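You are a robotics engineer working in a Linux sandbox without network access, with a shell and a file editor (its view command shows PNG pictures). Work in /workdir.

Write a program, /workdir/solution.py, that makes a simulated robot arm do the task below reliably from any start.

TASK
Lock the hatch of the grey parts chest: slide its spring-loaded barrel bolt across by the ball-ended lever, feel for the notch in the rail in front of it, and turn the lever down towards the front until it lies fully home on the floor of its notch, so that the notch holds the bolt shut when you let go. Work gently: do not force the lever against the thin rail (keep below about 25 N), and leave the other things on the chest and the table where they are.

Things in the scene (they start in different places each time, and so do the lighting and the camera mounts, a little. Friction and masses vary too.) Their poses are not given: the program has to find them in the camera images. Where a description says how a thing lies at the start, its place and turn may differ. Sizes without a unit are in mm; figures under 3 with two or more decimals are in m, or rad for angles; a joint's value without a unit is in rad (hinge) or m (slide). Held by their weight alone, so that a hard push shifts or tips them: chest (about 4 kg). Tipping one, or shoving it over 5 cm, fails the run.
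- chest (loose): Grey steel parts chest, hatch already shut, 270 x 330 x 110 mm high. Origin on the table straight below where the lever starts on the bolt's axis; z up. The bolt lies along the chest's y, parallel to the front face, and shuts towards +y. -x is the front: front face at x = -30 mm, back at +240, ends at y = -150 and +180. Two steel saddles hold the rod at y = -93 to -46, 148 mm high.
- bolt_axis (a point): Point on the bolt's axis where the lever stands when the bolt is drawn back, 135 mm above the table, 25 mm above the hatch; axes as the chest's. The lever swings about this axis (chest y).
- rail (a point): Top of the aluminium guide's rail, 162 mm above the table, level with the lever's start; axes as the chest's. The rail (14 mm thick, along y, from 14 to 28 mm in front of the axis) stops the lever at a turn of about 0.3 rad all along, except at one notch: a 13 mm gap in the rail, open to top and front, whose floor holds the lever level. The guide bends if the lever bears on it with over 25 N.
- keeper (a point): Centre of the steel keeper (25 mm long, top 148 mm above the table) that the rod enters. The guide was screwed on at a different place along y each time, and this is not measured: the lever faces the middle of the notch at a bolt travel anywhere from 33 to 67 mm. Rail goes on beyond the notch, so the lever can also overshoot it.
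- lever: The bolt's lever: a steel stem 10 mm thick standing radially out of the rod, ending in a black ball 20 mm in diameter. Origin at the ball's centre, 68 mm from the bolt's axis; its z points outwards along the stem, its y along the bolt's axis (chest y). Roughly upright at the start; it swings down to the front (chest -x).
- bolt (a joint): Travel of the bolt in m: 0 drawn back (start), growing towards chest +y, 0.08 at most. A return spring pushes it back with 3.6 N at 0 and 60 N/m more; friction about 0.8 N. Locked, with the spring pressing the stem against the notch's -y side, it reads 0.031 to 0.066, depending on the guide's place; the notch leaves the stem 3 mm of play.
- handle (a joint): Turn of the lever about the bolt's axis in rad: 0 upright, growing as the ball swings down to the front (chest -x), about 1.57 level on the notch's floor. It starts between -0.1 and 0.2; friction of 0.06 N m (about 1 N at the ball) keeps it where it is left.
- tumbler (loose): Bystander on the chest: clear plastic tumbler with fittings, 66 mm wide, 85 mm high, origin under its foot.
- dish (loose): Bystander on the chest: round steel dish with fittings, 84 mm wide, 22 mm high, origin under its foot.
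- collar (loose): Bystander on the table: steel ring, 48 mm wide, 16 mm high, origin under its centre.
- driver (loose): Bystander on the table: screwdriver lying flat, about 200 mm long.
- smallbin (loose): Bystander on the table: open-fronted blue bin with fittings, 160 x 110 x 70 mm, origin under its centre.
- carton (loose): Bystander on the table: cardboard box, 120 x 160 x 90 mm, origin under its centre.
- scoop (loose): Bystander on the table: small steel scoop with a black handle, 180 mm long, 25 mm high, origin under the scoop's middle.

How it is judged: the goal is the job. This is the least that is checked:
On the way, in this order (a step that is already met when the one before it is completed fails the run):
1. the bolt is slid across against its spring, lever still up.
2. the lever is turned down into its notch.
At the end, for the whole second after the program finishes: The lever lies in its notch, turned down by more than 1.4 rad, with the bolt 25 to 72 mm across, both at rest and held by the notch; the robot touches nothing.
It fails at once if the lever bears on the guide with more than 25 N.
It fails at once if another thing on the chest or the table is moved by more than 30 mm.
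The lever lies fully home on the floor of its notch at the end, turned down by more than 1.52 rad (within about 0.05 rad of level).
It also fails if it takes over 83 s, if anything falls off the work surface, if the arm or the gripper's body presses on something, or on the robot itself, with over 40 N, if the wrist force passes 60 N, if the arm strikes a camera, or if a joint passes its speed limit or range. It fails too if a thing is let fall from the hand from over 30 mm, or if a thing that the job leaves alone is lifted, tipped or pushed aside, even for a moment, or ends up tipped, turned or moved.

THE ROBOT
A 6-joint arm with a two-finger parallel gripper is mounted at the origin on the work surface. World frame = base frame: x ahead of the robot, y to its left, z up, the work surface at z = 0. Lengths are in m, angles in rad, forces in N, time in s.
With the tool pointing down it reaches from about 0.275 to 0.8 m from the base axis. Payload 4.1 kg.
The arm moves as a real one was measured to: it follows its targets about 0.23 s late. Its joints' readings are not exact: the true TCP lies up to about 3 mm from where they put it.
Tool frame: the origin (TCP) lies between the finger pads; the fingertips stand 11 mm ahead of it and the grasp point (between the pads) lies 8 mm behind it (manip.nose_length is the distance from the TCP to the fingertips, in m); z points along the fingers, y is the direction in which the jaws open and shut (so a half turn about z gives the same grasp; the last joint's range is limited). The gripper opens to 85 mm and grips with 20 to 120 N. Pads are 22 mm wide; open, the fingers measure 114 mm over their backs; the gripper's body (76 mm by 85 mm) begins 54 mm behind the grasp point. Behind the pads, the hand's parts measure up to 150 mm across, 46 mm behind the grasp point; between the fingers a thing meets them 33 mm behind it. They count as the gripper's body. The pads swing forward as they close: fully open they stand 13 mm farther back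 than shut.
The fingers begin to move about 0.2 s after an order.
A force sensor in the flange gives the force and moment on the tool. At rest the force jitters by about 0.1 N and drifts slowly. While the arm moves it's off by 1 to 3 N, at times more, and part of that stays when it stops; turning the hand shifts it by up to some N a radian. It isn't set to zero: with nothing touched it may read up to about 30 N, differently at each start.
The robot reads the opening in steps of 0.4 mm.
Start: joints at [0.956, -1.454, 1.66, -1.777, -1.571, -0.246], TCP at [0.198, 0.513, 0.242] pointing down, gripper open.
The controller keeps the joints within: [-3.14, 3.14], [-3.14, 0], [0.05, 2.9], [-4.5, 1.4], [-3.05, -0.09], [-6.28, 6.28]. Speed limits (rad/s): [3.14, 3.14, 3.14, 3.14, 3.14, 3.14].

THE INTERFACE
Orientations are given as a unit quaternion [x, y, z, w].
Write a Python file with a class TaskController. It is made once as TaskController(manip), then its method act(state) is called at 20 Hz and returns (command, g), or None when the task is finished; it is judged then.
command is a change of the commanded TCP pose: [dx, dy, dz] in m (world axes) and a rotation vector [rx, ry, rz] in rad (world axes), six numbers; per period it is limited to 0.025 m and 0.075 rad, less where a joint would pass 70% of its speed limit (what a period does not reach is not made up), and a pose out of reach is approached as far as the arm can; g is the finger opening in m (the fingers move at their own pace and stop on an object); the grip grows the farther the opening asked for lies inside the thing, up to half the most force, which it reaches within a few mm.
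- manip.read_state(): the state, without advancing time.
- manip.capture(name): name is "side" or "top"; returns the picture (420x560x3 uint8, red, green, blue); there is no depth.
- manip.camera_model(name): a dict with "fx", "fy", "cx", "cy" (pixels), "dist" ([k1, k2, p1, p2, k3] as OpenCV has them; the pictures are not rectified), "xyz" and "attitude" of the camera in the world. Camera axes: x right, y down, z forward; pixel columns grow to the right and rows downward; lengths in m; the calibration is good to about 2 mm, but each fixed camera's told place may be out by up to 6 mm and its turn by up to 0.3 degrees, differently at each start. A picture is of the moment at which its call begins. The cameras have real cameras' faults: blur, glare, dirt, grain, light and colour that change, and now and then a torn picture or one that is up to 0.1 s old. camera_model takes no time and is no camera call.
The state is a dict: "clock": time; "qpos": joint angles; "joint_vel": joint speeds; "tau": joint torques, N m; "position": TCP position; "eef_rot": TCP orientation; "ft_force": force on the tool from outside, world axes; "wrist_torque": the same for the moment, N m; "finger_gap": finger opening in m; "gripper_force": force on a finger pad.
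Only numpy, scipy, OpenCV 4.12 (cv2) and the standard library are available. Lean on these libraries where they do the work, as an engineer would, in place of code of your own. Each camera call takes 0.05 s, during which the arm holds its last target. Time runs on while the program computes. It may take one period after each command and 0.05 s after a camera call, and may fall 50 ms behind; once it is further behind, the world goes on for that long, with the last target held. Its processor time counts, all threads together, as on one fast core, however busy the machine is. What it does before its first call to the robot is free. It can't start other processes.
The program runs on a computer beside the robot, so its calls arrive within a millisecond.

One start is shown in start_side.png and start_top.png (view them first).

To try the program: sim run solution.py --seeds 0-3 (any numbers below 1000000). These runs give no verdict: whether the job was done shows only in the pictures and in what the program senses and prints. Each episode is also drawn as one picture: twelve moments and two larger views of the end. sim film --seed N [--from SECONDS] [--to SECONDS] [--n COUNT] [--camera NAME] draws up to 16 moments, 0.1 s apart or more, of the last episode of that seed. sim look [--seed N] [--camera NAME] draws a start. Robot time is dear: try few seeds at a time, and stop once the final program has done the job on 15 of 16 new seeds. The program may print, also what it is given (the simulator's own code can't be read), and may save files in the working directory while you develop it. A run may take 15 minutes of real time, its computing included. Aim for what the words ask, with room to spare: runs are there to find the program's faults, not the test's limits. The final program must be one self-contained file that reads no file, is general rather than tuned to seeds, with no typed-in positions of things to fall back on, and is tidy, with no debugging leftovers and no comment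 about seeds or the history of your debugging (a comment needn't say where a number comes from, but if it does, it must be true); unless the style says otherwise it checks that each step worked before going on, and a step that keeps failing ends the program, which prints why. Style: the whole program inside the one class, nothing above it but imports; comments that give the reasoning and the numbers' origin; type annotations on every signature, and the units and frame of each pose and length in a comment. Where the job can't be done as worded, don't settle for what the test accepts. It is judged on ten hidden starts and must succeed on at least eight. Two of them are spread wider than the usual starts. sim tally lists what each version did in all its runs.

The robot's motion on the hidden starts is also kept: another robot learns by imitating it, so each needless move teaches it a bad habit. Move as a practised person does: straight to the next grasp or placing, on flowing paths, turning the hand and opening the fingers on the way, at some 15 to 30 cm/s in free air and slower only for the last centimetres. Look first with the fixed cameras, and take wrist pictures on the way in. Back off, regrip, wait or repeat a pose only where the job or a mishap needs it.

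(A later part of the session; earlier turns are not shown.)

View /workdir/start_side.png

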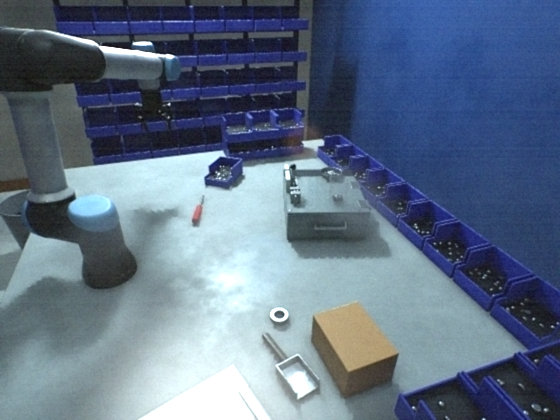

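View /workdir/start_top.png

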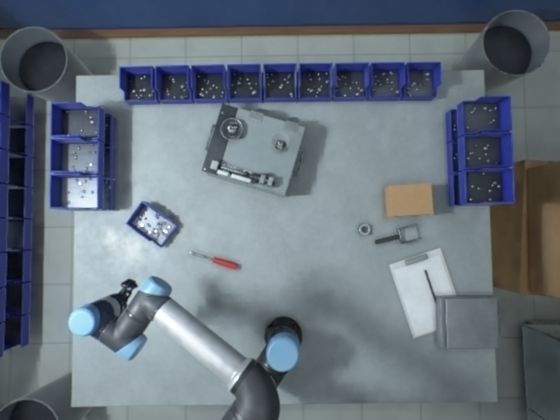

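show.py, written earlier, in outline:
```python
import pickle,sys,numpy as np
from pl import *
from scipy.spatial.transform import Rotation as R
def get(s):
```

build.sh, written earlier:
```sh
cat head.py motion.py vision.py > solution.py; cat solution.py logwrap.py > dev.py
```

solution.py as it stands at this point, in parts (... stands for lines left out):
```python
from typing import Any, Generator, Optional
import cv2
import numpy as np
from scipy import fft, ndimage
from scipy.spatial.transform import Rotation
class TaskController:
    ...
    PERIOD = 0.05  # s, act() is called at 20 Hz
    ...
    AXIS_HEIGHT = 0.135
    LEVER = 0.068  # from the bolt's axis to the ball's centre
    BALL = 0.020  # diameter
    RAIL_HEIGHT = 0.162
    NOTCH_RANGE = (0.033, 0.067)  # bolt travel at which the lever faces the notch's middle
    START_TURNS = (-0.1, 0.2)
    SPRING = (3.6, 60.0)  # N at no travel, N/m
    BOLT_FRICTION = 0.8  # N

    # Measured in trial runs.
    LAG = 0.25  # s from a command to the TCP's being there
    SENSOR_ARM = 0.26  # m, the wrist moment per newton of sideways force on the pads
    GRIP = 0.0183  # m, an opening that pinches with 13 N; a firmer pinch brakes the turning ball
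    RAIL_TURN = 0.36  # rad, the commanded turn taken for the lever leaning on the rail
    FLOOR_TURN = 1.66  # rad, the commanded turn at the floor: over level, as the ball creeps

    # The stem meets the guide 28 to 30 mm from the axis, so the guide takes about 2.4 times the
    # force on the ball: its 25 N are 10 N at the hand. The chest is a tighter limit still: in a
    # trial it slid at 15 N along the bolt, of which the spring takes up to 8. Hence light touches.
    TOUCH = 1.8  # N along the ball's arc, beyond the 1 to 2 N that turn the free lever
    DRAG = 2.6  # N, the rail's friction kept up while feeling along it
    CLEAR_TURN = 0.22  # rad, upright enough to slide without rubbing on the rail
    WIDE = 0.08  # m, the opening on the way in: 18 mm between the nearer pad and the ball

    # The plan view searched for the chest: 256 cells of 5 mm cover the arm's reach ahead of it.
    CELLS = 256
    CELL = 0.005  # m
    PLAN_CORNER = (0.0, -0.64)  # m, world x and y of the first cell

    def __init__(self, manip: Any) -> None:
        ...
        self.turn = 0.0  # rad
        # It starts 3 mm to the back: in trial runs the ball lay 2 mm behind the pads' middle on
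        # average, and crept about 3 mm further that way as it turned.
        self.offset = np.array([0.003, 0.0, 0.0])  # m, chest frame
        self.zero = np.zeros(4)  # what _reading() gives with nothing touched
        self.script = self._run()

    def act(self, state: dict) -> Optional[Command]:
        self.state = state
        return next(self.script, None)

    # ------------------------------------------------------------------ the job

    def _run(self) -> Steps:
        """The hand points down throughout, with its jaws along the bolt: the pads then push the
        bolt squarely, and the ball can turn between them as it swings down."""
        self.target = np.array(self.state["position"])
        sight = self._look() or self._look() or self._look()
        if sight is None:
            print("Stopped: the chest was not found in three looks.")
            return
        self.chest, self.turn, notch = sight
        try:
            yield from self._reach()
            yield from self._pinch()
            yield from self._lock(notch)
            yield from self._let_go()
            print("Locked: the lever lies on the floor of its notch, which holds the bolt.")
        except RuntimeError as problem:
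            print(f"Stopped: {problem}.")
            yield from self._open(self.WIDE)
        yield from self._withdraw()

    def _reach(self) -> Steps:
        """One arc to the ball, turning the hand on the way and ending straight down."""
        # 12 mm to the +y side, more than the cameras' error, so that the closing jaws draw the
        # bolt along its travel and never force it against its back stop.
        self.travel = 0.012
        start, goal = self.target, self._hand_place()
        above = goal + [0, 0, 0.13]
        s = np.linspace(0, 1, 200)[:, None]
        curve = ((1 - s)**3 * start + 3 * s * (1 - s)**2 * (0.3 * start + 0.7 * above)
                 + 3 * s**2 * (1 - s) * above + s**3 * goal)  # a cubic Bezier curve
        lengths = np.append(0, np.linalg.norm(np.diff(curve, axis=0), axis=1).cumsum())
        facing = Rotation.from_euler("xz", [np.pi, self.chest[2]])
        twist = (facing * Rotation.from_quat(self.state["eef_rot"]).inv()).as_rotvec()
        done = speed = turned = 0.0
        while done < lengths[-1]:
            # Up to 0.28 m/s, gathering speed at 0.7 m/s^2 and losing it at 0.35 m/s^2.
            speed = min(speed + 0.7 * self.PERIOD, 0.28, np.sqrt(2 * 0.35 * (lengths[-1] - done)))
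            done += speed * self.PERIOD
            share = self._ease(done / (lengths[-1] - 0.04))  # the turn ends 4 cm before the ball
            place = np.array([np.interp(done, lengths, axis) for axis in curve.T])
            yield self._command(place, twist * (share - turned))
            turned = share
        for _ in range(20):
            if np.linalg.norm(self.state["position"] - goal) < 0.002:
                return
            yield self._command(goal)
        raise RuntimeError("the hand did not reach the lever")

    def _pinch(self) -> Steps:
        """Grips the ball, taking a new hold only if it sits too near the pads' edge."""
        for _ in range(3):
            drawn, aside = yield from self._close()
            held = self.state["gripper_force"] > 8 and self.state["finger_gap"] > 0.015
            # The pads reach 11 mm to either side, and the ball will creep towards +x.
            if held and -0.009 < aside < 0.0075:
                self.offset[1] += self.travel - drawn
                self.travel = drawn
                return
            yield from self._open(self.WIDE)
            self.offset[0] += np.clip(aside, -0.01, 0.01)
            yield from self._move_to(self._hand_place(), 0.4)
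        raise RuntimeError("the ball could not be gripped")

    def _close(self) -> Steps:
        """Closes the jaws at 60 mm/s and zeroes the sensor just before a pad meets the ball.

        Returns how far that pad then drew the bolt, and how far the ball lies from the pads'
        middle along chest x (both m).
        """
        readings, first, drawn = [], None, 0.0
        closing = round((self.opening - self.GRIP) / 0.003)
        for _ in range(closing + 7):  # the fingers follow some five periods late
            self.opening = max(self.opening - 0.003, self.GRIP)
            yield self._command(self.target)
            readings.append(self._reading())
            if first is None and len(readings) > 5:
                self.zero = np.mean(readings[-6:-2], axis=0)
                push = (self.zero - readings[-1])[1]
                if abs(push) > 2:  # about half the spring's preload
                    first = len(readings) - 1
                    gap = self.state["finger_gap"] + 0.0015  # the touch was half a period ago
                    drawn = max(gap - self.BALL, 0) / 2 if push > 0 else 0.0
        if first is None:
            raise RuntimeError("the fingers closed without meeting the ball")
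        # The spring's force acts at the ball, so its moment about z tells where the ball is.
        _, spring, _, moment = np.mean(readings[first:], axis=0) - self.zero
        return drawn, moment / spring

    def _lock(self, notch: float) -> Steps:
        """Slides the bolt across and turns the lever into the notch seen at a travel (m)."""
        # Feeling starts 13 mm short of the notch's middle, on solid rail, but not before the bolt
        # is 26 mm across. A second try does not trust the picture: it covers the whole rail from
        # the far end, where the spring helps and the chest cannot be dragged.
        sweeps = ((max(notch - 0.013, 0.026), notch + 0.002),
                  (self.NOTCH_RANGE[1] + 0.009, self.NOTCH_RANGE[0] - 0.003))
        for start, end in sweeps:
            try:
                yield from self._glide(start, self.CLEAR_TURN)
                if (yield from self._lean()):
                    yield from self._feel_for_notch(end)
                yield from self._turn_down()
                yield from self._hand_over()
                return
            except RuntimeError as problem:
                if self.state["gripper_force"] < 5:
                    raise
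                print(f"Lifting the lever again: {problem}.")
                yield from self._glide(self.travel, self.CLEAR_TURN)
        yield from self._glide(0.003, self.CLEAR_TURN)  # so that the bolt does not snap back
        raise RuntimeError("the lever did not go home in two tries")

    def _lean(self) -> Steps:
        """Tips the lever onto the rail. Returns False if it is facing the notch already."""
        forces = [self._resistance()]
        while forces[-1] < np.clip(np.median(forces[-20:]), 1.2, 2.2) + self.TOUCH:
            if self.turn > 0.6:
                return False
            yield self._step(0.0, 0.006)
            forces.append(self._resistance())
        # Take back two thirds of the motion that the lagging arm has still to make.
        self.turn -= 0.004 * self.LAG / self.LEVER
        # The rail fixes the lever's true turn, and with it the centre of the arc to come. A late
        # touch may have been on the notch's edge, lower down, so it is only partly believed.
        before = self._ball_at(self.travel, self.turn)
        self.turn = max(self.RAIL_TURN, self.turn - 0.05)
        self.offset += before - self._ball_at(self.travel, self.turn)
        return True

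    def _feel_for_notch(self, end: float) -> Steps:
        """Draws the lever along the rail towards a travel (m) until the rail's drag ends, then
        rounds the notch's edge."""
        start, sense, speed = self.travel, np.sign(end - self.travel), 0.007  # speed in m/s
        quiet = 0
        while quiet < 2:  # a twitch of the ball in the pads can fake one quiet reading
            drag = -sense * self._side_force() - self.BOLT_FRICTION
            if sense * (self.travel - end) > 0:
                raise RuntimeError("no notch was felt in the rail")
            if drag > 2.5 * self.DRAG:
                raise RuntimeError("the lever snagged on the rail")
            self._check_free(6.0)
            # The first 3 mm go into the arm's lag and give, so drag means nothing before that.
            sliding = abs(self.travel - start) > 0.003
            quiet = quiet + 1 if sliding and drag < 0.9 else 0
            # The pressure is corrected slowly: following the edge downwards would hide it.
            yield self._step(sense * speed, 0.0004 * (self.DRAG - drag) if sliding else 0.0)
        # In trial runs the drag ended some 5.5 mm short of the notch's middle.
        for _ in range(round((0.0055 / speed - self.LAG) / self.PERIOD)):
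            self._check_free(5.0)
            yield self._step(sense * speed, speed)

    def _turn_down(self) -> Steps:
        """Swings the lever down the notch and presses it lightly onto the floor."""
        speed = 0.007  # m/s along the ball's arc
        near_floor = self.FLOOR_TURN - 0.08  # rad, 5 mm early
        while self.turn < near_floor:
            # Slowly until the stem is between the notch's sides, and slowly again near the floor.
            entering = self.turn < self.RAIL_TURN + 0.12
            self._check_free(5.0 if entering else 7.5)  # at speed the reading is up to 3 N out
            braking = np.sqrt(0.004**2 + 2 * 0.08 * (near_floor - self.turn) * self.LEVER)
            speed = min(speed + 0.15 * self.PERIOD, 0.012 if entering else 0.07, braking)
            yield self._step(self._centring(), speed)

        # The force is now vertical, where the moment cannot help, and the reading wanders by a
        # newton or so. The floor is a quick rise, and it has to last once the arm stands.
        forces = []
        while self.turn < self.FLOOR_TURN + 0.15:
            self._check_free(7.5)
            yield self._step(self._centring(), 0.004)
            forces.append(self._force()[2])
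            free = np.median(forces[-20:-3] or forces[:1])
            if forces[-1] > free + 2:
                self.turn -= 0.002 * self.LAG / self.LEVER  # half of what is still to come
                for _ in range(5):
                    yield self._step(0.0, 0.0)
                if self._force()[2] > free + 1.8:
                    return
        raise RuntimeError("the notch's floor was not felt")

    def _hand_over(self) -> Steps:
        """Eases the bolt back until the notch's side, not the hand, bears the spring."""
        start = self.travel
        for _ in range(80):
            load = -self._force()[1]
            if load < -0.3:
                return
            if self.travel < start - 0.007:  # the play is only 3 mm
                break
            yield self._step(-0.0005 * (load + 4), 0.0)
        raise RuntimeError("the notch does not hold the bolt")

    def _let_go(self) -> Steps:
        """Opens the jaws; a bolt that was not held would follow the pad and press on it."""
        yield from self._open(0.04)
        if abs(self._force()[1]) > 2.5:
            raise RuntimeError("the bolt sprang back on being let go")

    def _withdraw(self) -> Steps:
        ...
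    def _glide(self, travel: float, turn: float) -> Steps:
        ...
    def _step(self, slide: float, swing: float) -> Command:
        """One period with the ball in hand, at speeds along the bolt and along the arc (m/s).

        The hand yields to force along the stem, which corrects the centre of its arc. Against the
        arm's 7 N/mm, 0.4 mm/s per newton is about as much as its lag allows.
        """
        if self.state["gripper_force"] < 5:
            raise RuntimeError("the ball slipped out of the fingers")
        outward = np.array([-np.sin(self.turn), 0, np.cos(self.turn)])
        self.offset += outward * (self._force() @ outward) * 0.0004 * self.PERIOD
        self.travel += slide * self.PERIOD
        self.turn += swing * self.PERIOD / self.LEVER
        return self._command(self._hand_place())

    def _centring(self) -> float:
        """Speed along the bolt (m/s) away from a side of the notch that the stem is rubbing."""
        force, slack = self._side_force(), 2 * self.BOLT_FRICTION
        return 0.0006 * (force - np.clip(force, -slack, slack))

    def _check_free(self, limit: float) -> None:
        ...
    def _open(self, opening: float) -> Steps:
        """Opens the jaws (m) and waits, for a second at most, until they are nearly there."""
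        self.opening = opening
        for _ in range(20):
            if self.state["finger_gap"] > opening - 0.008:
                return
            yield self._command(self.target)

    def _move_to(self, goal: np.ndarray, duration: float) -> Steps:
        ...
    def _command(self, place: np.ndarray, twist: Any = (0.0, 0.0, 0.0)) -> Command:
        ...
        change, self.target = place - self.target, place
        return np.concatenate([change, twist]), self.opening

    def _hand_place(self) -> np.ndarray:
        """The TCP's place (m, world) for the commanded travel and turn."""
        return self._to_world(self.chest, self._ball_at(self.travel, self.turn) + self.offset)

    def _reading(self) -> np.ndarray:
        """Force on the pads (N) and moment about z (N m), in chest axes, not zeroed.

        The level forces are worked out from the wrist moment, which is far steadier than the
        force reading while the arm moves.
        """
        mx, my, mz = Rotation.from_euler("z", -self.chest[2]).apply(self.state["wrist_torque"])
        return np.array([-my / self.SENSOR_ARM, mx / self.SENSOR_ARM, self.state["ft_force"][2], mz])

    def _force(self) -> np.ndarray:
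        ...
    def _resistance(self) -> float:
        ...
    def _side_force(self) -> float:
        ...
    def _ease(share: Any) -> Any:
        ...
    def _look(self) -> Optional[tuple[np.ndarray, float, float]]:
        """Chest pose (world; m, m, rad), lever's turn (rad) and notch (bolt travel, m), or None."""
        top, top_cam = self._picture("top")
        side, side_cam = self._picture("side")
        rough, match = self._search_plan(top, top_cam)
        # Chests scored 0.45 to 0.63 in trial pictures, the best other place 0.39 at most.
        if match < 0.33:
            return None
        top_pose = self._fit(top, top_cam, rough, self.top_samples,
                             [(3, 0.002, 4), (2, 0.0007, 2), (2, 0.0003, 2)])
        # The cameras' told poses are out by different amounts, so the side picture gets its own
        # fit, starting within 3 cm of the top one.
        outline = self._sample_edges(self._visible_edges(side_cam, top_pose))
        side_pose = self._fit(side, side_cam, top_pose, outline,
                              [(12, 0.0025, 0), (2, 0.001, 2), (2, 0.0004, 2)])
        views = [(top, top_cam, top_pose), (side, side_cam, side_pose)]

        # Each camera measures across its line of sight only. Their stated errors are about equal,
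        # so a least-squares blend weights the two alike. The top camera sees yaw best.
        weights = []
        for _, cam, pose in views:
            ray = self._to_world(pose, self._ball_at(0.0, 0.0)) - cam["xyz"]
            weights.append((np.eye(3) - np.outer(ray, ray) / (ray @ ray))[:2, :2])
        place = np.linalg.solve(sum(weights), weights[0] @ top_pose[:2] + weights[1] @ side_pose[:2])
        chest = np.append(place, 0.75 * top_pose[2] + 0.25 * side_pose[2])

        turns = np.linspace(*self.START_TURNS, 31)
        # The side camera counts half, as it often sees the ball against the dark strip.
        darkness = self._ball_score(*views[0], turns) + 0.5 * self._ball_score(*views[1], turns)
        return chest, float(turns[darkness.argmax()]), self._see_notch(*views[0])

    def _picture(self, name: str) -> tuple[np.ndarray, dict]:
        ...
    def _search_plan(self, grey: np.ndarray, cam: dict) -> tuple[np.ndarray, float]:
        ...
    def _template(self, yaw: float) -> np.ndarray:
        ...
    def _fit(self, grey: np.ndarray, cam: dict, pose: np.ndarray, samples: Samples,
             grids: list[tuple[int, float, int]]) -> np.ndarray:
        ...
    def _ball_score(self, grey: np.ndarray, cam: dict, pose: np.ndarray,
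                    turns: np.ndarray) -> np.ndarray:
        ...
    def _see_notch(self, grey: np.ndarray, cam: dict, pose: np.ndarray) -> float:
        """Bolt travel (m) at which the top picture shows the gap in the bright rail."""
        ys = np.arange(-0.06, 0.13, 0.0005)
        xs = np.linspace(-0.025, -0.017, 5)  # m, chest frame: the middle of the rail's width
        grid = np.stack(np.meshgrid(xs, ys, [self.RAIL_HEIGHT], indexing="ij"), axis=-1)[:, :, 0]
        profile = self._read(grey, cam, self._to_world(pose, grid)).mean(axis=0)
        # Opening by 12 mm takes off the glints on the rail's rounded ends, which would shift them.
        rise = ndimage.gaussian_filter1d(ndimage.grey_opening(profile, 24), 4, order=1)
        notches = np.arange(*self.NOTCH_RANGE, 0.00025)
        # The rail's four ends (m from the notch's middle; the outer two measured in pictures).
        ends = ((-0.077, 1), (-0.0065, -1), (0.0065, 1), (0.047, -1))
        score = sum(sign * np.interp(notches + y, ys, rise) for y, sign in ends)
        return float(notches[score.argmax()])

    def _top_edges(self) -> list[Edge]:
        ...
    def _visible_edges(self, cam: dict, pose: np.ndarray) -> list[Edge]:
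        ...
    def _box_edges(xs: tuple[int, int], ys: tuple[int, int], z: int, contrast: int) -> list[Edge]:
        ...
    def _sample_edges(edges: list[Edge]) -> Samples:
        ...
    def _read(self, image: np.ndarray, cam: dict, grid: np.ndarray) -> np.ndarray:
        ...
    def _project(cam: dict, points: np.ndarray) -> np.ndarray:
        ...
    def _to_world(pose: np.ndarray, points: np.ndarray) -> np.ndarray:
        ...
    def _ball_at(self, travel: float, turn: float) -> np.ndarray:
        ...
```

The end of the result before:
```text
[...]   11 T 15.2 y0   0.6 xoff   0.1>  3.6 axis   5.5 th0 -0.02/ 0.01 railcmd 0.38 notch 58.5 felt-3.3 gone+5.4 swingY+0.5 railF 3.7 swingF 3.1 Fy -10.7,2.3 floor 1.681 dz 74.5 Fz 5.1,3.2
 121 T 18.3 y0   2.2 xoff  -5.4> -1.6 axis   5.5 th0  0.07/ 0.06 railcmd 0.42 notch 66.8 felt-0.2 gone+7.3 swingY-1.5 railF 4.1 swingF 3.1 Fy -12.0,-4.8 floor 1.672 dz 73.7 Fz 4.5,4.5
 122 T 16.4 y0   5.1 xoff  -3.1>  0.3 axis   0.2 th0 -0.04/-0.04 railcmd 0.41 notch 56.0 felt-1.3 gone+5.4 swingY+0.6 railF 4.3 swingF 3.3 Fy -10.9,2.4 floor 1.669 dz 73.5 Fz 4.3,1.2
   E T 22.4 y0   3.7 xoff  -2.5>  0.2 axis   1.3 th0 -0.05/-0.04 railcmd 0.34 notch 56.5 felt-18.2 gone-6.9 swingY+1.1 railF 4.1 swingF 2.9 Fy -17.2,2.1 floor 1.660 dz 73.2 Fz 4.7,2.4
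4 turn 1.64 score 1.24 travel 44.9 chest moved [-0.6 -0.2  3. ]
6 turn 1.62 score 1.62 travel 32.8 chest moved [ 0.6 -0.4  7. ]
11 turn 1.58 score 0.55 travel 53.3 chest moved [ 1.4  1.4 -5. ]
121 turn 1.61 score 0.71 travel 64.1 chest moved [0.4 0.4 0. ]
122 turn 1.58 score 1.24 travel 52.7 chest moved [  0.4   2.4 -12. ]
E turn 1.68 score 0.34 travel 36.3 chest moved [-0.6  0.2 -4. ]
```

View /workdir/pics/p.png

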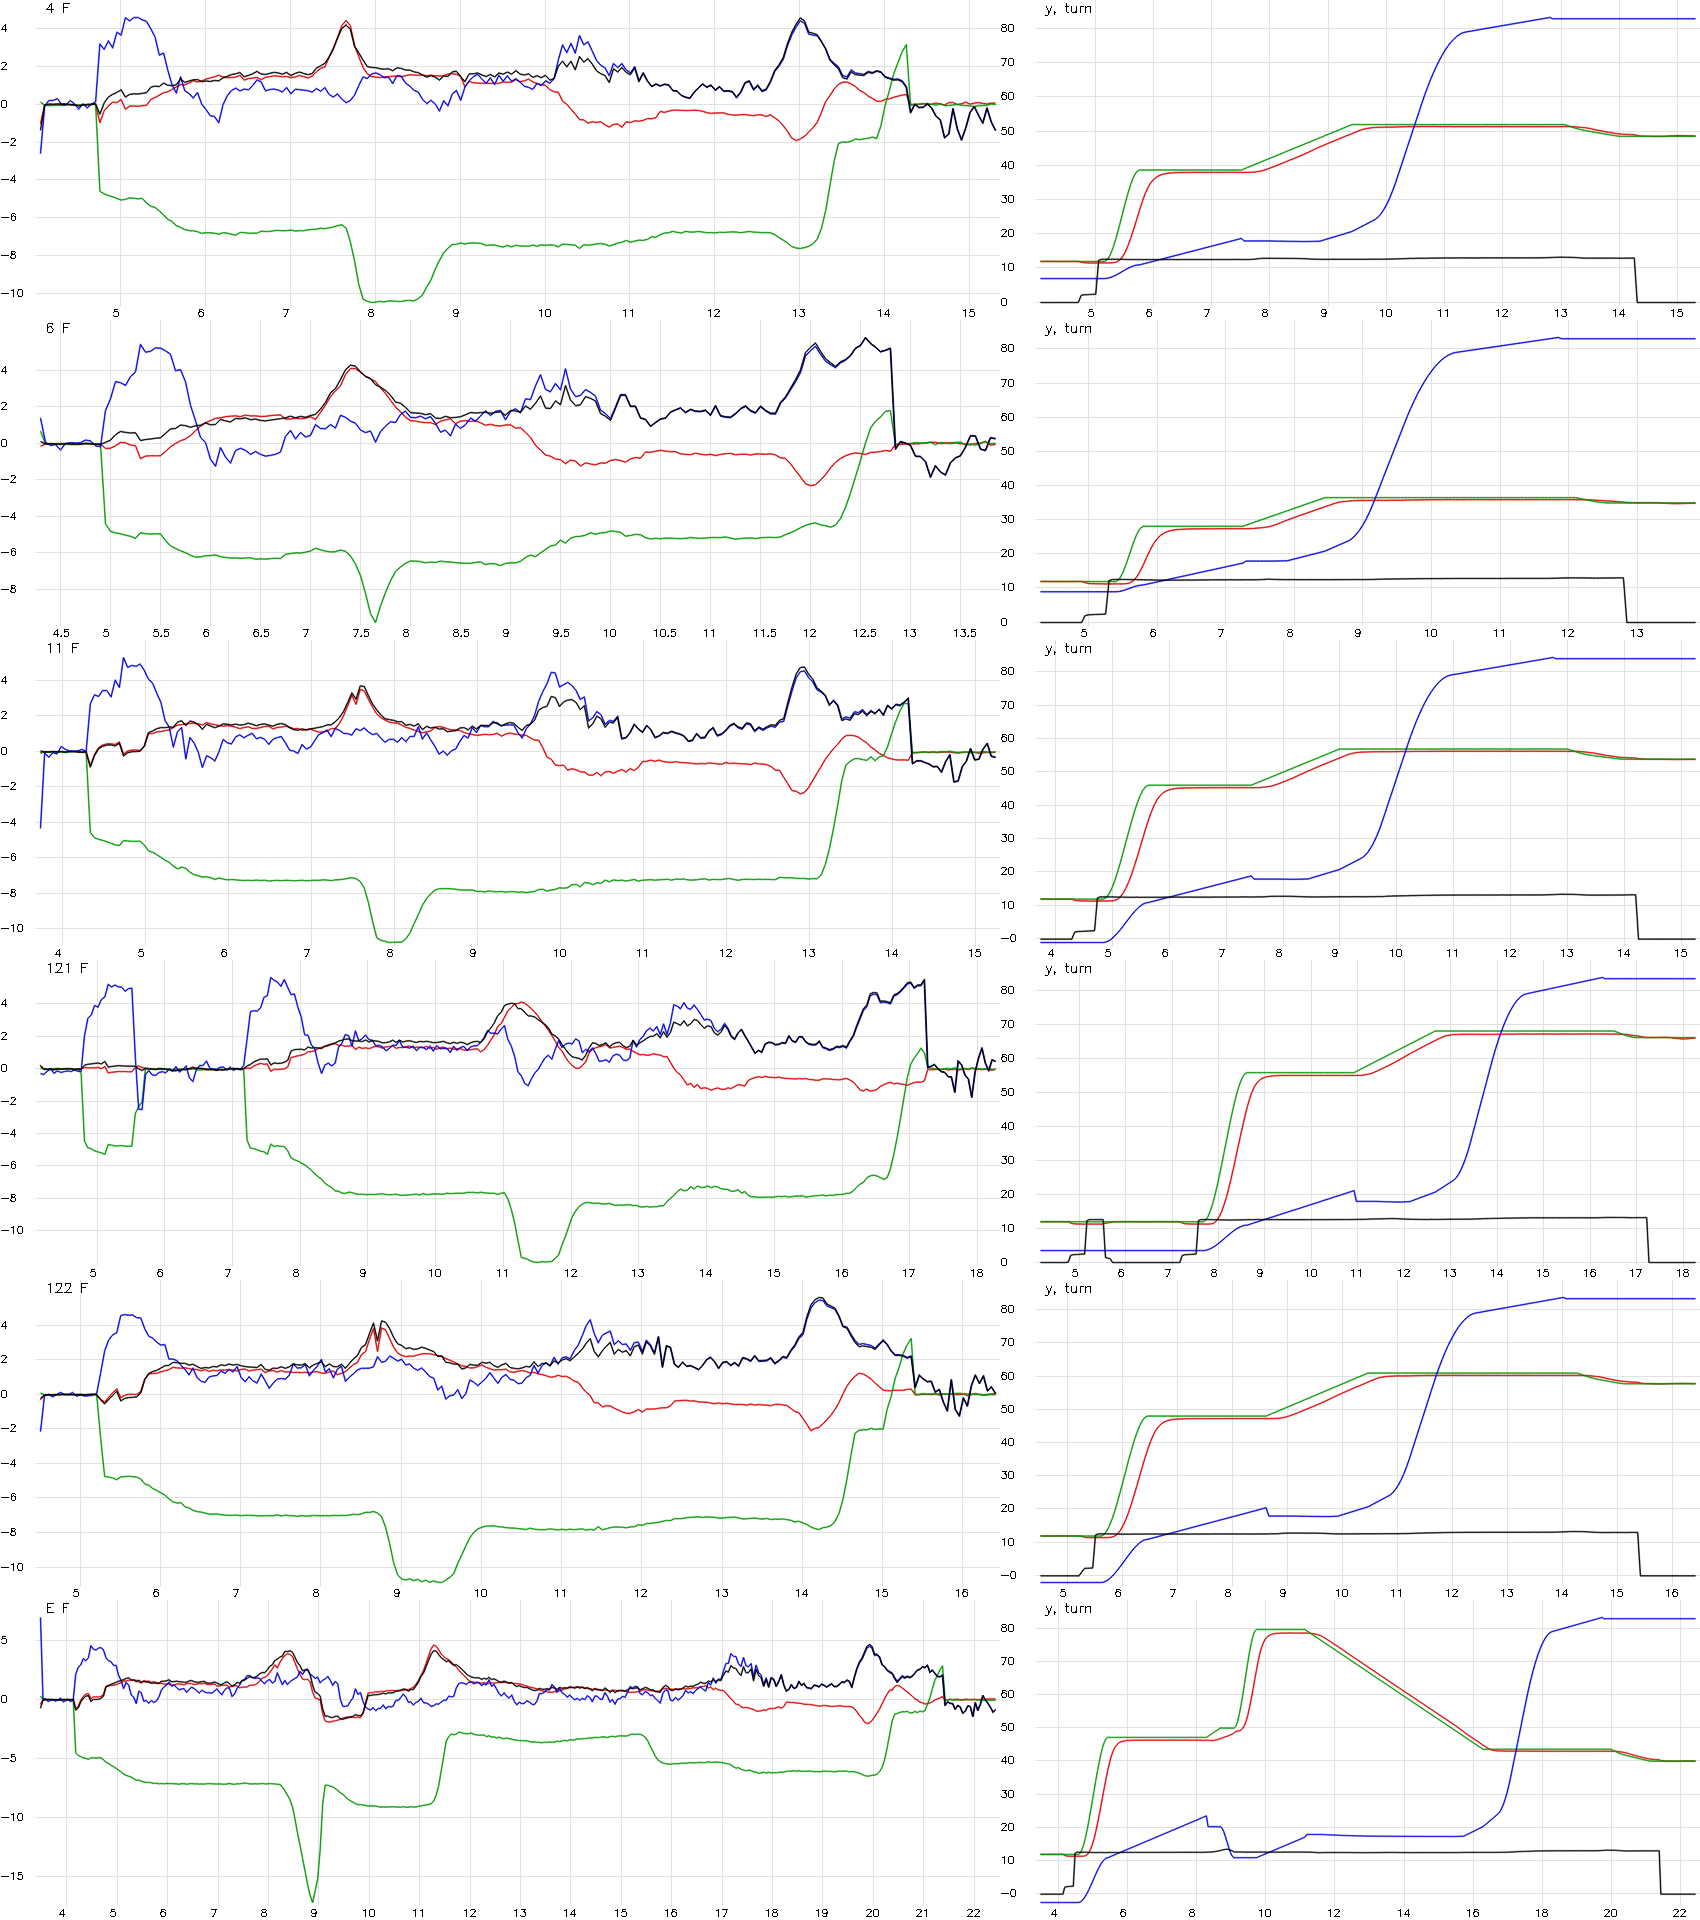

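```bash
cd /workdir; python3 - <<'E'
from show import *
np.set_printoptions(precision=1,suppress=True,linewidth=220)
for s in (121,122,4,6,11,12,7,'A','B'):
    d=get(s);c=np.flatnonzero(d['phase']=='_close');f=d['f']
    for seg in np.split(c,np.flatnonzero(np.diff(c)>1)+1):
        k=seg[6:][f[seg[6:],1]<-2];pre=np.arange(k[0]-10,k[0]-1)
        print(s,'off',d['offset'][k[0],0]*1e3,'pre',f[pre,3]*1e3/-4.7,'post',f[k,3]/f[k,1]*1e3,'gf',d['gripper_force'][k[-1]].round(0))
    g=np.flatnonzero(np.isin(d['phase'],['_glide','_lean']))[:48];print('    later',[round(f[q,3].mean()/f[q,1].mean()*1e3,1) for q in np.array_split(g,4)])
E
```

```text
121 off 3.0 pre [-1.   0.9  0.  -0.8 -2.5  0.6  2.8 -0.3 -0.1] post [7.3 8.5 9.3 8.6 9.9 9.1 9.3 8.7 8.1 7. ] gf 13.0
121 off 11.56005000755709 pre [-0.8 -1.7 -0.9 -2.1 -2.1 -0.8 -0.2 -0.2  1.7] post [-1.5 -2.3 -4.4 -4.5 -6.4 -4.7 -2.1 -4.5 -3.  -3.3] gf 13.0
    later [np.float64(-5.5), np.float64(-6.1), np.float64(-5.3), np.float64(-5.2)]
122 off 3.0 pre [-0.2  0.1 -0.8 -1.   1.  -0.5  1.  -1.5  0.5] post [-2.1 -0.  -1.6 -2.6 -2.4 -3.  -3.1 -4.7] gf 13.0
    later [np.float64(-3.5), np.float64(-1.3), np.float64(-2.4), np.float64(-1.4)]
4 off 3.0 pre [ 0.6 -0.4 -1.2 -1.4 -1.   0.1  0.2  0.7 -0.4] post [5.4 2.5 0.9 0.2 0.5 2.2 0.1 0.4 1.5] gf 13.0
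    later [np.float64(0.6), np.float64(-0.6), np.float64(-0.1), np.float64(-0.4)]
6 off 3.0 pre [-0.7 -0.2  0.6 -0.7  0.7  0.6  0.7  1.6  0.1] post [-2.9  0.8 -1.2 -1.2 -0.4 -0.6 -0.7  0.4  1.9  1.6] gf 13.0
    later [np.float64(-0.8), np.float64(-2.1), np.float64(-1.5), np.float64(-1.9)]
11 off 3.0 pre [ 0.1  0.3 -0.6 -0.5  0.6 -0.1 -1.  -0.5 -0.5] post [ 5.1  4.3  1.1  0.2 -0.7 -0.5  0.4  0.7  1.1 -0.3  0.5] gf 13.0
    later [np.float64(-0.2), np.float64(1.6), np.float64(1.3), np.float64(0.7)]
12 off 0.0 pre [-12.9 -14.8 -13.9 -14.4 -16.   -2.1  -1.1  -0.1  -0.9] post [ 7.6  7.1  4.7  5.9  3.6  3.   1.4  0.5  0.4 -0.   2.3  2.4  2.1  2.2] gf 13.0
    later [np.float64(5.3), np.float64(9.2), np.float64(13.5), np.float64(12.6)]
7 off 0.0 pre [22.2 24.   2.3  1.3 -0.   0.1  0.3 -1.  -0.1] post [6.2 5.6 3.5 3.7 4.8 5.  4.7 3.9 4.9 5.9 3.8] gf 13.0
    later [np.float64(4.6), np.float64(5.1), np.float64(5.9), np.float64(6.8)]
A off 3.0 pre [-0.2  0.5 -0.4 -1.2 -1.   1.1 -0.6  0.9  0.2] post [-10.  -11.8 -10.5 -11.6 -10.9 -11.6 -11.  -11.9] gf 2.0
A off -7.0 pre [-1.9 -0.3  0.3  0.9  2.9  0.1  1.  -0.7 -0.4] post [ 1.1  0.8 -2.7 -3.  -2.5 -3.2 -3.  -2.6 -0.8] gf 13.0
    later [np.float64(-3.4), np.float64(-2.8), np.float64(-1.5), np.float64(1.0)]
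B off 3.0 pre [ 0.8 -0.9 -0.3  0.6 -0.5 -1.  -0.5  1.3 -0.7] post [14.4 14.7 14.  14.3 13.4 13.2 13.5 12.6 13.2] gf 11.0
B off 13.000000000000002 pre [-1.4 -2.2 -0.9 -0.5  0.1  2.5 -0.   1.1 -0.3] post [4.1 2.4 2.  0.9 2.1 1.5 1.8 1.7 2. ] gf 13.0
    later [np.float64(2.1), np.float64(3.9), np.float64(4.9), np.float64(7.0)]
```

```bash
cd /workdir; python3 - <<'E'
def rep(t,a,b):
    assert t.count(a)==1,a
    return t.replace(a,b)
t=open('head.py').read()
t=rep(t,"    LAG = 0.25  # s from a command to the TCP's being there\n","")
t=rep(t,"at 20 Hz\n","at 20 Hz\n    LAG = 0.25  # s, the 0.23 s by which the arm follows its targets, in whole periods\n")
t=rep(t,"CLEAR_TURN = 0.22  # rad, upright enough to slide without rubbing on the rail","\n    CLEAR_TURN = 0.25  # rad, upright enough to slide clear of the rail, which is met at 0.3")
t=rep(t,"    WIDE = 0.08  # m, the opening on the way in: 18 mm between the nearer pad and the ball","    WIDE = 0.08  # m, the opening on the way in: 18 mm between the nearer pad and the ball")
t=rep(t,"    def act(self, state: dict) -> Optional[Command]:\n",'    def act(self, state: dict) -> Optional[Command]:\n        """The next command of the script, or None once it has ended."""\n')
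open('head.py','w').write(t)
t=open('motion.py').read()
t=rep(t,'''            print("Locked: the lever lies on the floor of its notch, which holds the bolt.")
''','''            print(f"Locked: the notch holds the bolt at {1000 * self.travel:.0f} mm "
                  f"(floor felt at a commanded turn of {self.turn:.2f} rad).")
''')
t=rep(t,"""        # 12 mm to the +y side, more than the cameras' error, so that the closing jaws draw the
        # bolt along its travel and never force it against its back stop.
""","""        # 12 mm towards chest +y, over twice the error seen in trial runs, so that the closing jaws
        # draw the bolt along its travel instead of forcing it against its back stop.
""")
t=rep(t,"above = goal + [0, 0, 0.13]\n","above = goal + [0, 0, 0.13]  # m, world; lifts the arc over all that stands on the chest\n")
t=rep(t,"start, goal = self.target, self._hand_place()\n","start, goal = self.target, self._hand_place()  # m, world\n")
t=rep(t,"""        facing = Rotation.from_euler("xz", [np.pi, self.chest[2]])
""","""        facing = Rotation.from_euler("xz", [np.pi, self.chest[2]])  # world: down, jaws on chest y
""")
t=rep(t,'goal) < 0.002:\n','goal) < 0.002:  # m\n')
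t=rep(t,'''> 0.015
''','''> 0.015  # N, m
''')
t=rep(t,"""-0.009 < aside < 0.0075:""","""-0.010 < aside < 0.0085:""")
t=rep(t,"""                return
            yield from self._open(self.WIDE)
            self.offset[0] += np.clip(aside, -0.01, 0.01)
""","""                return
            print(f"Taking a new hold: the ball is {1000 * aside:.0f} mm off the pads' middle.")
            yield from self._open(self.WIDE)
            self.offset[0] += np.clip(aside, -0.01, 0.01)  # m, about half a pad at most
""")
t=rep(t,"        readings, first, drawn = [], None, 0.0\n        closing = round((self.opening - self.GRIP) / 0.003)\n","        readings, first, drawn = [], None, 0.0\n        stride = 0.06 * self.PERIOD  # m of opening per period\n        closing = round((self.opening - self.GRIP) / stride)\n")
t=rep(t,"self.opening - 0.003, self.GRIP","self.opening - stride, self.GRIP")
t=rep(t,"+ 0.0015  # the touch was half a period ago","+ stride / 2  # the touch was mid-period")
t=rep(t,"# about half the spring's preload","# N, about half the spring's preload")
t=rep(t,"        sweeps = (","        # Each sweep is (start, end) in m of travel.\n        sweeps = (")
t=rep(t,"self.CLEAR_TURN)  # so that the bolt does not snap back","self.CLEAR_TURN)  # to 3 mm, so the bolt cannot snap back")
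t=rep(t,'''"""Tips the lever onto the rail. Returns False if it is facing the notch already."""''','''"""Tips the lever onto the rail at 6 mm/s. Returns False if it faces the notch already."""''')
t=rep(t,"        while forces[-1] < np.clip(","        # The last second's median is the free lever's friction, kept to its usual range (N).\n        while forces[-1] < np.clip(")
t=rep(t,"if self.turn > 0.6:\n","if self.turn > 0.6:  # rad, twice what the rail allows\n")
t=rep(t,"self.turn - 0.05)\n","self.turn - 0.05)  # rad\n")
t=rep(t,"drag < 0.9 else 0\n","drag < self.DRAG / 3 else 0\n")
t=rep(t,"The pressure is corrected slowly: following the edge downwards would hide it.","Only 0.4 mm/s per newton: following the notch's edge downwards would hide it.")
t=rep(t,"""            # Slowly until the stem is between the notch's sides, and slowly again near the floor.
""","""            # 12 mm/s until the stem is between the notch's sides, 8 mm of arc below the rail; then
            # up to 7 cm/s, braking at 0.08 m/s^2 to meet the floor at 4 mm/s.
""")
t=rep(t,"The floor is a quick rise, and it has to last once the arm stands.","The floor is a quick rise of 2 N that lasts once the arm stands.")
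t=rep(t,"if load < -0.3:\n","if load < -0.3:  # N: the hand has begun to push the other way\n")
t=rep(t,"# the play is only 3 mm","# m; the notch's play is only 3 mm")
t=rep(t,"(load + 4), 0.0)\n","(load + 4), 0.0)  # from about 5 mm/s down to 2 mm/s\n")
t=rep(t,"        yield from self._open(0.04)\n        if abs(self._force()[1]) > 2.5:\n","        yield from self._open(2 * self.BALL)\n        if abs(self._force()[1]) > 2.5:  # N, half of what the spring would push with\n")
t=rep(t,"""        if self.state["gripper_force"] < 5:
            raise RuntimeError("the ball slipped""","""        if not self._holding():
            raise RuntimeError("the ball slipped""")
t=rep(t,"""if self.state["gripper_force"] < 5:
                    raise""","""if not self._holding():
                    raise""")
t=rep(t,"    def _reading(self)",'''    def _holding(self) -> bool:
        """Whether a fair share of the 13 N pinch is still on the ball."""
        return self.state["gripper_force"] > 5

    def _reading(self)''')
t=rep(t,"""        return 0.0006 * (force - np.clip(force, -slack, slack))""","""        return 0.0006 * (force - np.clip(force, -slack, slack))  # 0.6 mm/s per newton""")
t=rep(t,"until they are nearly there","until they are within 8 mm")
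open('motion.py','w').write(t)
t=open('vision.py').read()
t=rep(t,"        # Chests scored 0.45 to 0.63 in trial pictures, the best other place 0.39 at most.\n","        # The chest scored 0.45 to 0.66 in trial pictures; far below that it is something else.\n")
t=rep(t,"        ys = np.arange(-0.06, 0.13, 0.0005)\n","        ys = np.arange(-0.06, 0.13, 0.0005)  # m, chest frame: wherever the rail may lie\n")
open('vision.py','w').write(t)
E
bash build.sh; awk 'length>100{print FILENAME": "FNR": "length}' solution.py; sed -n 1,385p solution.py
```

```text
solution.py: 358: 101
solution.py: 403: 101
solution.py: 461: 102
solution.py: 464: 101
solution.py: 473: 102
from typing import Any, Generator, Optional

import cv2
import numpy as np
from scipy import fft, ndimage
from scipy.spatial.transform import Rotation


class TaskController:
    """Locks the chest's barrel bolt: pinch the ball, slide, feel for the notch, turn down.

    Units are m, rad, N and s unless a comment says mm. World frame: the robot's base.
    Chest frame: origin on the table below the lever's start, +y along the bolt's travel,
    -x to the front, z up. A chest pose is (world x, world y, yaw about z).
    """

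    Command = tuple[np.ndarray, float]  # (change of the TCP pose in world axes, finger opening)
    Steps = Generator[Command, None, Any]  # a motion: yields one command per period
    Edge = tuple[Any, Any, int]  # (start, end, contrast), see _box_edges
    Samples = tuple[np.ndarray, np.ndarray, np.ndarray]  # see _sample_edges

    PERIOD = 0.05  # s, act() is called at 20 Hz
    LAG = 0.25  # s, the 0.23 s by which the arm follows its targets, in whole periods

    # The mechanism, from the task's description (m and rad, chest frame).
    AXIS_HEIGHT = 0.135
    LEVER = 0.068  # from the bolt's axis to the ball's centre
    BALL = 0.020  # diameter
    RAIL_HEIGHT = 0.162
    NOTCH_RANGE = (0.033, 0.067)  # bolt travel at which the lever faces the notch's middle
    START_TURNS = (-0.1, 0.2)
    SPRING = (3.6, 60.0)  # N at no travel, N/m
    BOLT_FRICTION = 0.8  # N

    # Measured in trial runs.
    SENSOR_ARM = 0.26  # m, the wrist moment per newton of sideways force on the pads
    GRIP = 0.0183  # m, an opening that pinches with 13 N; a firmer pinch brakes the turning ball
    RAIL_TURN = 0.36  # rad, the commanded turn taken for the lever leaning on the rail
    FLOOR_TURN = 1.66  # rad, the commanded turn at the floor: over level, as the ball creeps

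    # The stem meets the guide 28 to 30 mm from the axis, so the guide takes about 2.4 times the
    # force on the ball: its 25 N are 10 N at the hand. The chest is a tighter limit still: in a
    # trial it slid at 15 N along the bolt, of which the spring takes up to 8. Hence light touches.
    TOUCH = 1.8  # N along the ball's arc, beyond the 1 to 2 N that turn the free lever
    DRAG = 2.6  # N, the rail's friction kept up while feeling along it
    
    CLEAR_TURN = 0.25  # rad, upright enough to slide clear of the rail, which is met at 0.3
    WIDE = 0.08  # m, the opening on the way in: 18 mm between the nearer pad and the ball

    # The plan view searched for the chest: 256 cells of 5 mm cover the arm's reach ahead of it.
    CELLS = 256
    CELL = 0.005  # m
    PLAN_CORNER = (0.0, -0.64)  # m, world x and y of the first cell

    def __init__(self, manip: Any) -> None:
        self.manip = manip
        self.top_samples = self._sample_edges(self._top_edges())
        # The chest's front may face up to a quarter turn away from world -x.
        self.yaws = np.radians(np.arange(-90, 91, 3))
        self.templates = [self._template(yaw) for yaw in self.yaws]
        self.state: dict = {}
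        self.chest = np.zeros(3)  # chest pose (world; m, m, rad)
        self.target = np.zeros(3)  # commanded TCP position (m, world)
        self.opening = self.WIDE  # m, commanded
        # The commanded TCP is the ball's place at this travel and turn, plus an offset that
        # takes up the errors of the cameras and the arm as touch reveals them.
        self.travel = 0.0  # m
        self.turn = 0.0  # rad
        # It starts 3 mm to the back: in trial runs the ball lay 2 mm behind the pads' middle on
        # average, and crept about 3 mm further that way as it turned.
        self.offset = np.array([0.003, 0.0, 0.0])  # m, chest frame
        self.zero = np.zeros(4)  # what _reading() gives with nothing touched
        self.script = self._run()

    def act(self, state: dict) -> Optional[Command]:
        """The next command of the script, or None once it has ended."""
        self.state = state
        return next(self.script, None)

    # ------------------------------------------------------------------ the job

    def _run(self) -> Steps:
        """The hand points down throughout, with its jaws along the bolt: the pads then push the
        bolt squarely, and the ball can turn between them as it swings down."""
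        self.target = np.array(self.state["position"])
        sight = self._look() or self._look() or self._look()
        if sight is None:
            print("Stopped: the chest was not found in three looks.")
            return
        self.chest, self.turn, notch = sight
        try:
            yield from self._reach()
            yield from self._pinch()
            yield from self._lock(notch)
            yield from self._let_go()
            print(f"Locked: the notch holds the bolt at {1000 * self.travel:.0f} mm "
                  f"(floor felt at a commanded turn of {self.turn:.2f} rad).")
        except RuntimeError as problem:
            print(f"Stopped: {problem}.")
            yield from self._open(self.WIDE)
        yield from self._withdraw()

    def _reach(self) -> Steps:
        """One arc to the ball, turning the hand on the way and ending straight down."""
        # 12 mm towards chest +y, over twice the error seen in trial runs, so that the closing jaws
        # draw the bolt along its travel instead of forcing it against its back stop.
        self.travel = 0.012
        start, goal = self.target, self._hand_place()  # m, world
        above = goal + [0, 0, 0.13]  # m, world; lifts the arc over all that stands on the chest
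        s = np.linspace(0, 1, 200)[:, None]
        curve = ((1 - s)**3 * start + 3 * s * (1 - s)**2 * (0.3 * start + 0.7 * above)
                 + 3 * s**2 * (1 - s) * above + s**3 * goal)  # a cubic Bezier curve
        lengths = np.append(0, np.linalg.norm(np.diff(curve, axis=0), axis=1).cumsum())
        facing = Rotation.from_euler("xz", [np.pi, self.chest[2]])  # world: down, jaws on chest y
        twist = (facing * Rotation.from_quat(self.state["eef_rot"]).inv()).as_rotvec()
        done = speed = turned = 0.0
        while done < lengths[-1]:
            # Up to 0.28 m/s, gathering speed at 0.7 m/s^2 and losing it at 0.35 m/s^2.
            speed = min(speed + 0.7 * self.PERIOD, 0.28, np.sqrt(2 * 0.35 * (lengths[-1] - done)))
            done += speed * self.PERIOD
            share = self._ease(done / (lengths[-1] - 0.04))  # the turn ends 4 cm before the ball
            place = np.array([np.interp(done, lengths, axis) for axis in curve.T])
            yield self._command(place, twist * (share - turned))
            turned = share
        for _ in range(20):
            if np.linalg.norm(self.state["position"] - goal) < 0.002:  # m
                return
            yield self._command(goal)
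        raise RuntimeError("the hand did not reach the lever")

    def _pinch(self) -> Steps:
        """Grips the ball, taking a new hold only if it sits too near the pads' edge."""
        for _ in range(3):
            drawn, aside = yield from self._close()
            held = self.state["gripper_force"] > 8 and self.state["finger_gap"] > 0.015  # N, m
            # The pads reach 11 mm to either side, and the ball will creep towards +x.
            if held and -0.010 < aside < 0.0085:
                self.offset[1] += self.travel - drawn
                self.travel = drawn
                return
            print(f"Taking a new hold: the ball is {1000 * aside:.0f} mm off the pads' middle.")
            yield from self._open(self.WIDE)
            self.offset[0] += np.clip(aside, -0.01, 0.01)  # m, about half a pad at most
            yield from self._move_to(self._hand_place(), 0.4)
        raise RuntimeError("the ball could not be gripped")

    def _close(self) -> Steps:
        """Closes the jaws at 60 mm/s and zeroes the sensor just before a pad meets the ball.

        Returns how far that pad then drew the bolt, and how far the ball lies from the pads'
        middle along chest x (both m).
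        """
        readings, first, drawn = [], None, 0.0
        stride = 0.06 * self.PERIOD  # m of opening per period
        closing = round((self.opening - self.GRIP) / stride)
        for _ in range(closing + 7):  # the fingers follow some five periods late
            self.opening = max(self.opening - stride, self.GRIP)
            yield self._command(self.target)
            readings.append(self._reading())
            if first is None and len(readings) > 5:
                self.zero = np.mean(readings[-6:-2], axis=0)
                push = (self.zero - readings[-1])[1]
                if abs(push) > 2:  # N, about half the spring's preload
                    first = len(readings) - 1
                    gap = self.state["finger_gap"] + stride / 2  # the touch was mid-period
                    drawn = max(gap - self.BALL, 0) / 2 if push > 0 else 0.0
        if first is None:
            raise RuntimeError("the fingers closed without meeting the ball")
        # The spring's force acts at the ball, so its moment about z tells where the ball is.
        _, spring, _, moment = np.mean(readings[first:], axis=0) - self.zero
        return drawn, moment / spring

    def _lock(self, notch: float) -> Steps:
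        """Slides the bolt across and turns the lever into the notch seen at a travel (m)."""
        # Feeling starts 13 mm short of the notch's middle, on solid rail, but not before the bolt
        # is 26 mm across. A second try does not trust the picture: it covers the whole rail from
        # the far end, where the spring helps and the chest cannot be dragged.
        # Each sweep is (start, end) in m of travel.
        sweeps = ((max(notch - 0.013, 0.026), notch + 0.002),
                  (self.NOTCH_RANGE[1] + 0.009, self.NOTCH_RANGE[0] - 0.003))
        for start, end in sweeps:
            try:
                yield from self._glide(start, self.CLEAR_TURN)
                if (yield from self._lean()):
                    yield from self._feel_for_notch(end)
                yield from self._turn_down()
                yield from self._hand_over()
                return
            except RuntimeError as problem:
                if not self._holding():
                    raise
                print(f"Lifting the lever again: {problem}.")
                yield from self._glide(self.travel, self.CLEAR_TURN)
        yield from self._glide(0.003, self.CLEAR_TURN)  # to 3 mm, so the bolt cannot snap back
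        raise RuntimeError("the lever did not go home in two tries")

    def _lean(self) -> Steps:
        """Tips the lever onto the rail at 6 mm/s. Returns False if it faces the notch already."""
        forces = [self._resistance()]
        # The last second's median is the free lever's friction, kept to its usual range (N).
        while forces[-1] < np.clip(np.median(forces[-20:]), 1.2, 2.2) + self.TOUCH:
            if self.turn > 0.6:  # rad, twice what the rail allows
                return False
            yield self._step(0.0, 0.006)
            forces.append(self._resistance())
        # Take back two thirds of the motion that the lagging arm has still to make.
        self.turn -= 0.004 * self.LAG / self.LEVER
        # The rail fixes the lever's true turn, and with it the centre of the arc to come. A late
        # touch may have been on the notch's edge, lower down, so it is only partly believed.
        before = self._ball_at(self.travel, self.turn)
        self.turn = max(self.RAIL_TURN, self.turn - 0.05)  # rad
        self.offset += before - self._ball_at(self.travel, self.turn)
        return True

    def _feel_for_notch(self, end: float) -> Steps:
        """Draws the lever along the rail towards a travel (m) until the rail's drag ends, then
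        rounds the notch's edge."""
        start, sense, speed = self.travel, np.sign(end - self.travel), 0.007  # speed in m/s
        quiet = 0
        while quiet < 2:  # a twitch of the ball in the pads can fake one quiet reading
            drag = -sense * self._side_force() - self.BOLT_FRICTION
            if sense * (self.travel - end) > 0:
                raise RuntimeError("no notch was felt in the rail")
            if drag > 2.5 * self.DRAG:
                raise RuntimeError("the lever snagged on the rail")
            self._check_free(6.0)
            # The first 3 mm go into the arm's lag and give, so drag means nothing before that.
            sliding = abs(self.travel - start) > 0.003
            quiet = quiet + 1 if sliding and drag < self.DRAG / 3 else 0
            # Only 0.4 mm/s per newton: following the notch's edge downwards would hide it.
            yield self._step(sense * speed, 0.0004 * (self.DRAG - drag) if sliding else 0.0)
        # In trial runs the drag ended some 5.5 mm short of the notch's middle.
        for _ in range(round((0.0055 / speed - self.LAG) / self.PERIOD)):
            self._check_free(5.0)
            yield self._step(sense * speed, speed)

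    def _turn_down(self) -> Steps:
        """Swings the lever down the notch and presses it lightly onto the floor."""
        speed = 0.007  # m/s along the ball's arc
        near_floor = self.FLOOR_TURN - 0.08  # rad, 5 mm early
        while self.turn < near_floor:
            # 12 mm/s until the stem is between the notch's sides, 8 mm of arc below the rail; then
            # up to 7 cm/s, braking at 0.08 m/s^2 to meet the floor at 4 mm/s.
            entering = self.turn < self.RAIL_TURN + 0.12
            self._check_free(5.0 if entering else 7.5)  # at speed the reading is up to 3 N out
            braking = np.sqrt(0.004**2 + 2 * 0.08 * (near_floor - self.turn) * self.LEVER)
            speed = min(speed + 0.15 * self.PERIOD, 0.012 if entering else 0.07, braking)
            yield self._step(self._centring(), speed)

        # The force is now vertical, where the moment cannot help, and the reading wanders by a
        # newton or so. The floor is a quick rise of 2 N that lasts once the arm stands.
        forces = []
        while self.turn < self.FLOOR_TURN + 0.15:
            self._check_free(7.5)
            yield self._step(self._centring(), 0.004)
            forces.append(self._force()[2])
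            free = np.median(forces[-20:-3] or forces[:1])
            if forces[-1] > free + 2:
                self.turn -= 0.002 * self.LAG / self.LEVER  # half of what is still to come
                for _ in range(5):
                    yield self._step(0.0, 0.0)
                if self._force()[2] > free + 1.8:
                    return
        raise RuntimeError("the notch's floor was not felt")

    def _hand_over(self) -> Steps:
        """Eases the bolt back until the notch's side, not the hand, bears the spring."""
        start = self.travel
        for _ in range(80):
            load = -self._force()[1]
            if load < -0.3:  # N: the hand has begun to push the other way
                return
            if self.travel < start - 0.007:  # m; the notch's play is only 3 mm
                break
            yield self._step(-0.0005 * (load + 4), 0.0)  # from about 5 mm/s down to 2 mm/s
        raise RuntimeError("the notch does not hold the bolt")

    def _let_go(self) -> Steps:
        """Opens the jaws; a bolt that was not held would follow the pad and press on it."""
        yield from self._open(2 * self.BALL)
        if abs(self._force()[1]) > 2.5:  # N, half of what the spring would push with
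            raise RuntimeError("the bolt sprang back on being let go")

    def _withdraw(self) -> Steps:
        """Lifts the hand 7 cm, clear of the lever, and lets the arm come to rest."""
        yield from self._move_to(self.target + [0, 0, 0.07], 0.6)
        for _ in range(6):
            yield self._command(self.target)

    # ------------------------------------------------------------------ moving and feeling

    def _glide(self, travel: float, turn: float) -> Steps:
        """Moves the held lever smoothly to a travel (m) and turn (rad), at up to 7 cm/s."""
        way = np.array([travel - self.travel, (turn - self.turn) * self.LEVER])
        periods = max(8, round(1.5 * np.linalg.norm(way) / 0.07 / self.PERIOD))
        for share in np.diff(self._ease(np.linspace(0, 1, periods + 1))):
            yield self._step(*(way * share / self.PERIOD))

    def _step(self, slide: float, swing: float) -> Command:
        """One period with the ball in hand, at speeds along the bolt and along the arc (m/s).

        The hand yields to force along the stem, which corrects the centre of its arc. Against the
        arm's 7 N/mm, 0.4 mm/s per newton is about as much as its lag allows.
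        """
        if not self._holding():
            raise RuntimeError("the ball slipped out of the fingers")
        outward = np.array([-np.sin(self.turn), 0, np.cos(self.turn)])
        self.offset += outward * (self._force() @ outward) * 0.0004 * self.PERIOD
        self.travel += slide * self.PERIOD
        self.turn += swing * self.PERIOD / self.LEVER
        return self._command(self._hand_place())

    def _centring(self) -> float:
        """Speed along the bolt (m/s) away from a side of the notch that the stem is rubbing."""
        force, slack = self._side_force(), 2 * self.BOLT_FRICTION
        return 0.0006 * (force - np.clip(force, -slack, slack))  # 0.6 mm/s per newton

    def _check_free(self, limit: float) -> None:
        """Takes the pressure off at once if the lever resists with more than a limit (N)."""
        if self._resistance() > limit:
            self.turn -= 0.06  # rad, 4 mm at the ball
            raise RuntimeError("the lever caught on the guide")

    def _open(self, opening: float) -> Steps:
        """Opens the jaws (m) and waits, for a second at most, until they are within 8 mm."""
        self.opening = opening
        for _ in range(20):
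            if self.state["finger_gap"] > opening - 0.008:
                return
            yield self._command(self.target)

    def _move_to(self, goal: np.ndarray, duration: float) -> Steps:
        """A smooth straight move of the empty hand to a place (m, world) in a time (s)."""
        start = self.target
        for share in self._ease(np.linspace(0, 1, round(duration / self.PERIOD) + 1))[1:]:
            yield self._command(start + share * (goal - start))

    def _command(self, place: np.ndarray, twist: Any = (0.0, 0.0, 0.0)) -> Command:
        """The command that takes the TCP to a place (m, world) and turns it (rad, world axes)."""
        change, self.target = place - self.target, place
        return np.concatenate([change, twist]), self.opening

    def _hand_place(self) -> np.ndarray:
        """The TCP's place (m, world) for the commanded travel and turn."""
        return self._to_world(self.chest, self._ball_at(self.travel, self.turn) + self.offset)

    def _holding(self) -> bool:
        """Whether a fair share of the 13 N pinch is still on the ball."""
        return self.state["gripper_force"] > 5

    def _reading(self) -> np.ndarray:
        """Force on the pads (N) and moment about z (N m), in chest axes, not zeroed.

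        The level forces are worked out from the wrist moment, which is far steadier than the
        force reading while the arm moves.
        """
        mx, my, mz = Rotation.from_euler("z", -self.chest[2]).apply(self.state["wrist_torque"])
        return np.array([-my / self.SENSOR_ARM, mx / self.SENSOR_ARM, self.state["ft_force"][2], mz])

    def _force(self) -> np.ndarray:
        """The ball's force on the hand (N, chest axes)."""
        return (self._reading() - self.zero)[:3]

    def _resistance(self) -> float:
        """How hard the lever resists being turned down (N along the ball's arc)."""
        return float(self._force() @ [np.cos(self.turn), 0, np.sin(self.turn)])

    def _side_force(self) -> float:
        """The ball's force on the hand along chest y (N), without the spring's share."""
        return float(self._force()[1] + self.SPRING[0] + self.SPRING[1] * self.travel)

    @staticmethod
    def _ease(share: Any) -> Any:
        """A share from 0 to 1, reshaped to start and end at rest."""
        share = np.clip(share, 0, 1)
        return share * share * (3 - 2 * share)

    # ------------------------------------------------------------------ seeing

    def _look(self) -> Optional[tuple[np.ndarray, float, float]]:
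        """Chest pose (world; m, m, rad), lever's turn (rad) and notch (bolt travel, m), or None."""
        top, top_cam = self._picture("top")
        side, side_cam = self._picture("side")
        rough, match = self._search_plan(top, top_cam)
        # The chest scored 0.45 to 0.66 in trial pictures; far below that it is something else.
```

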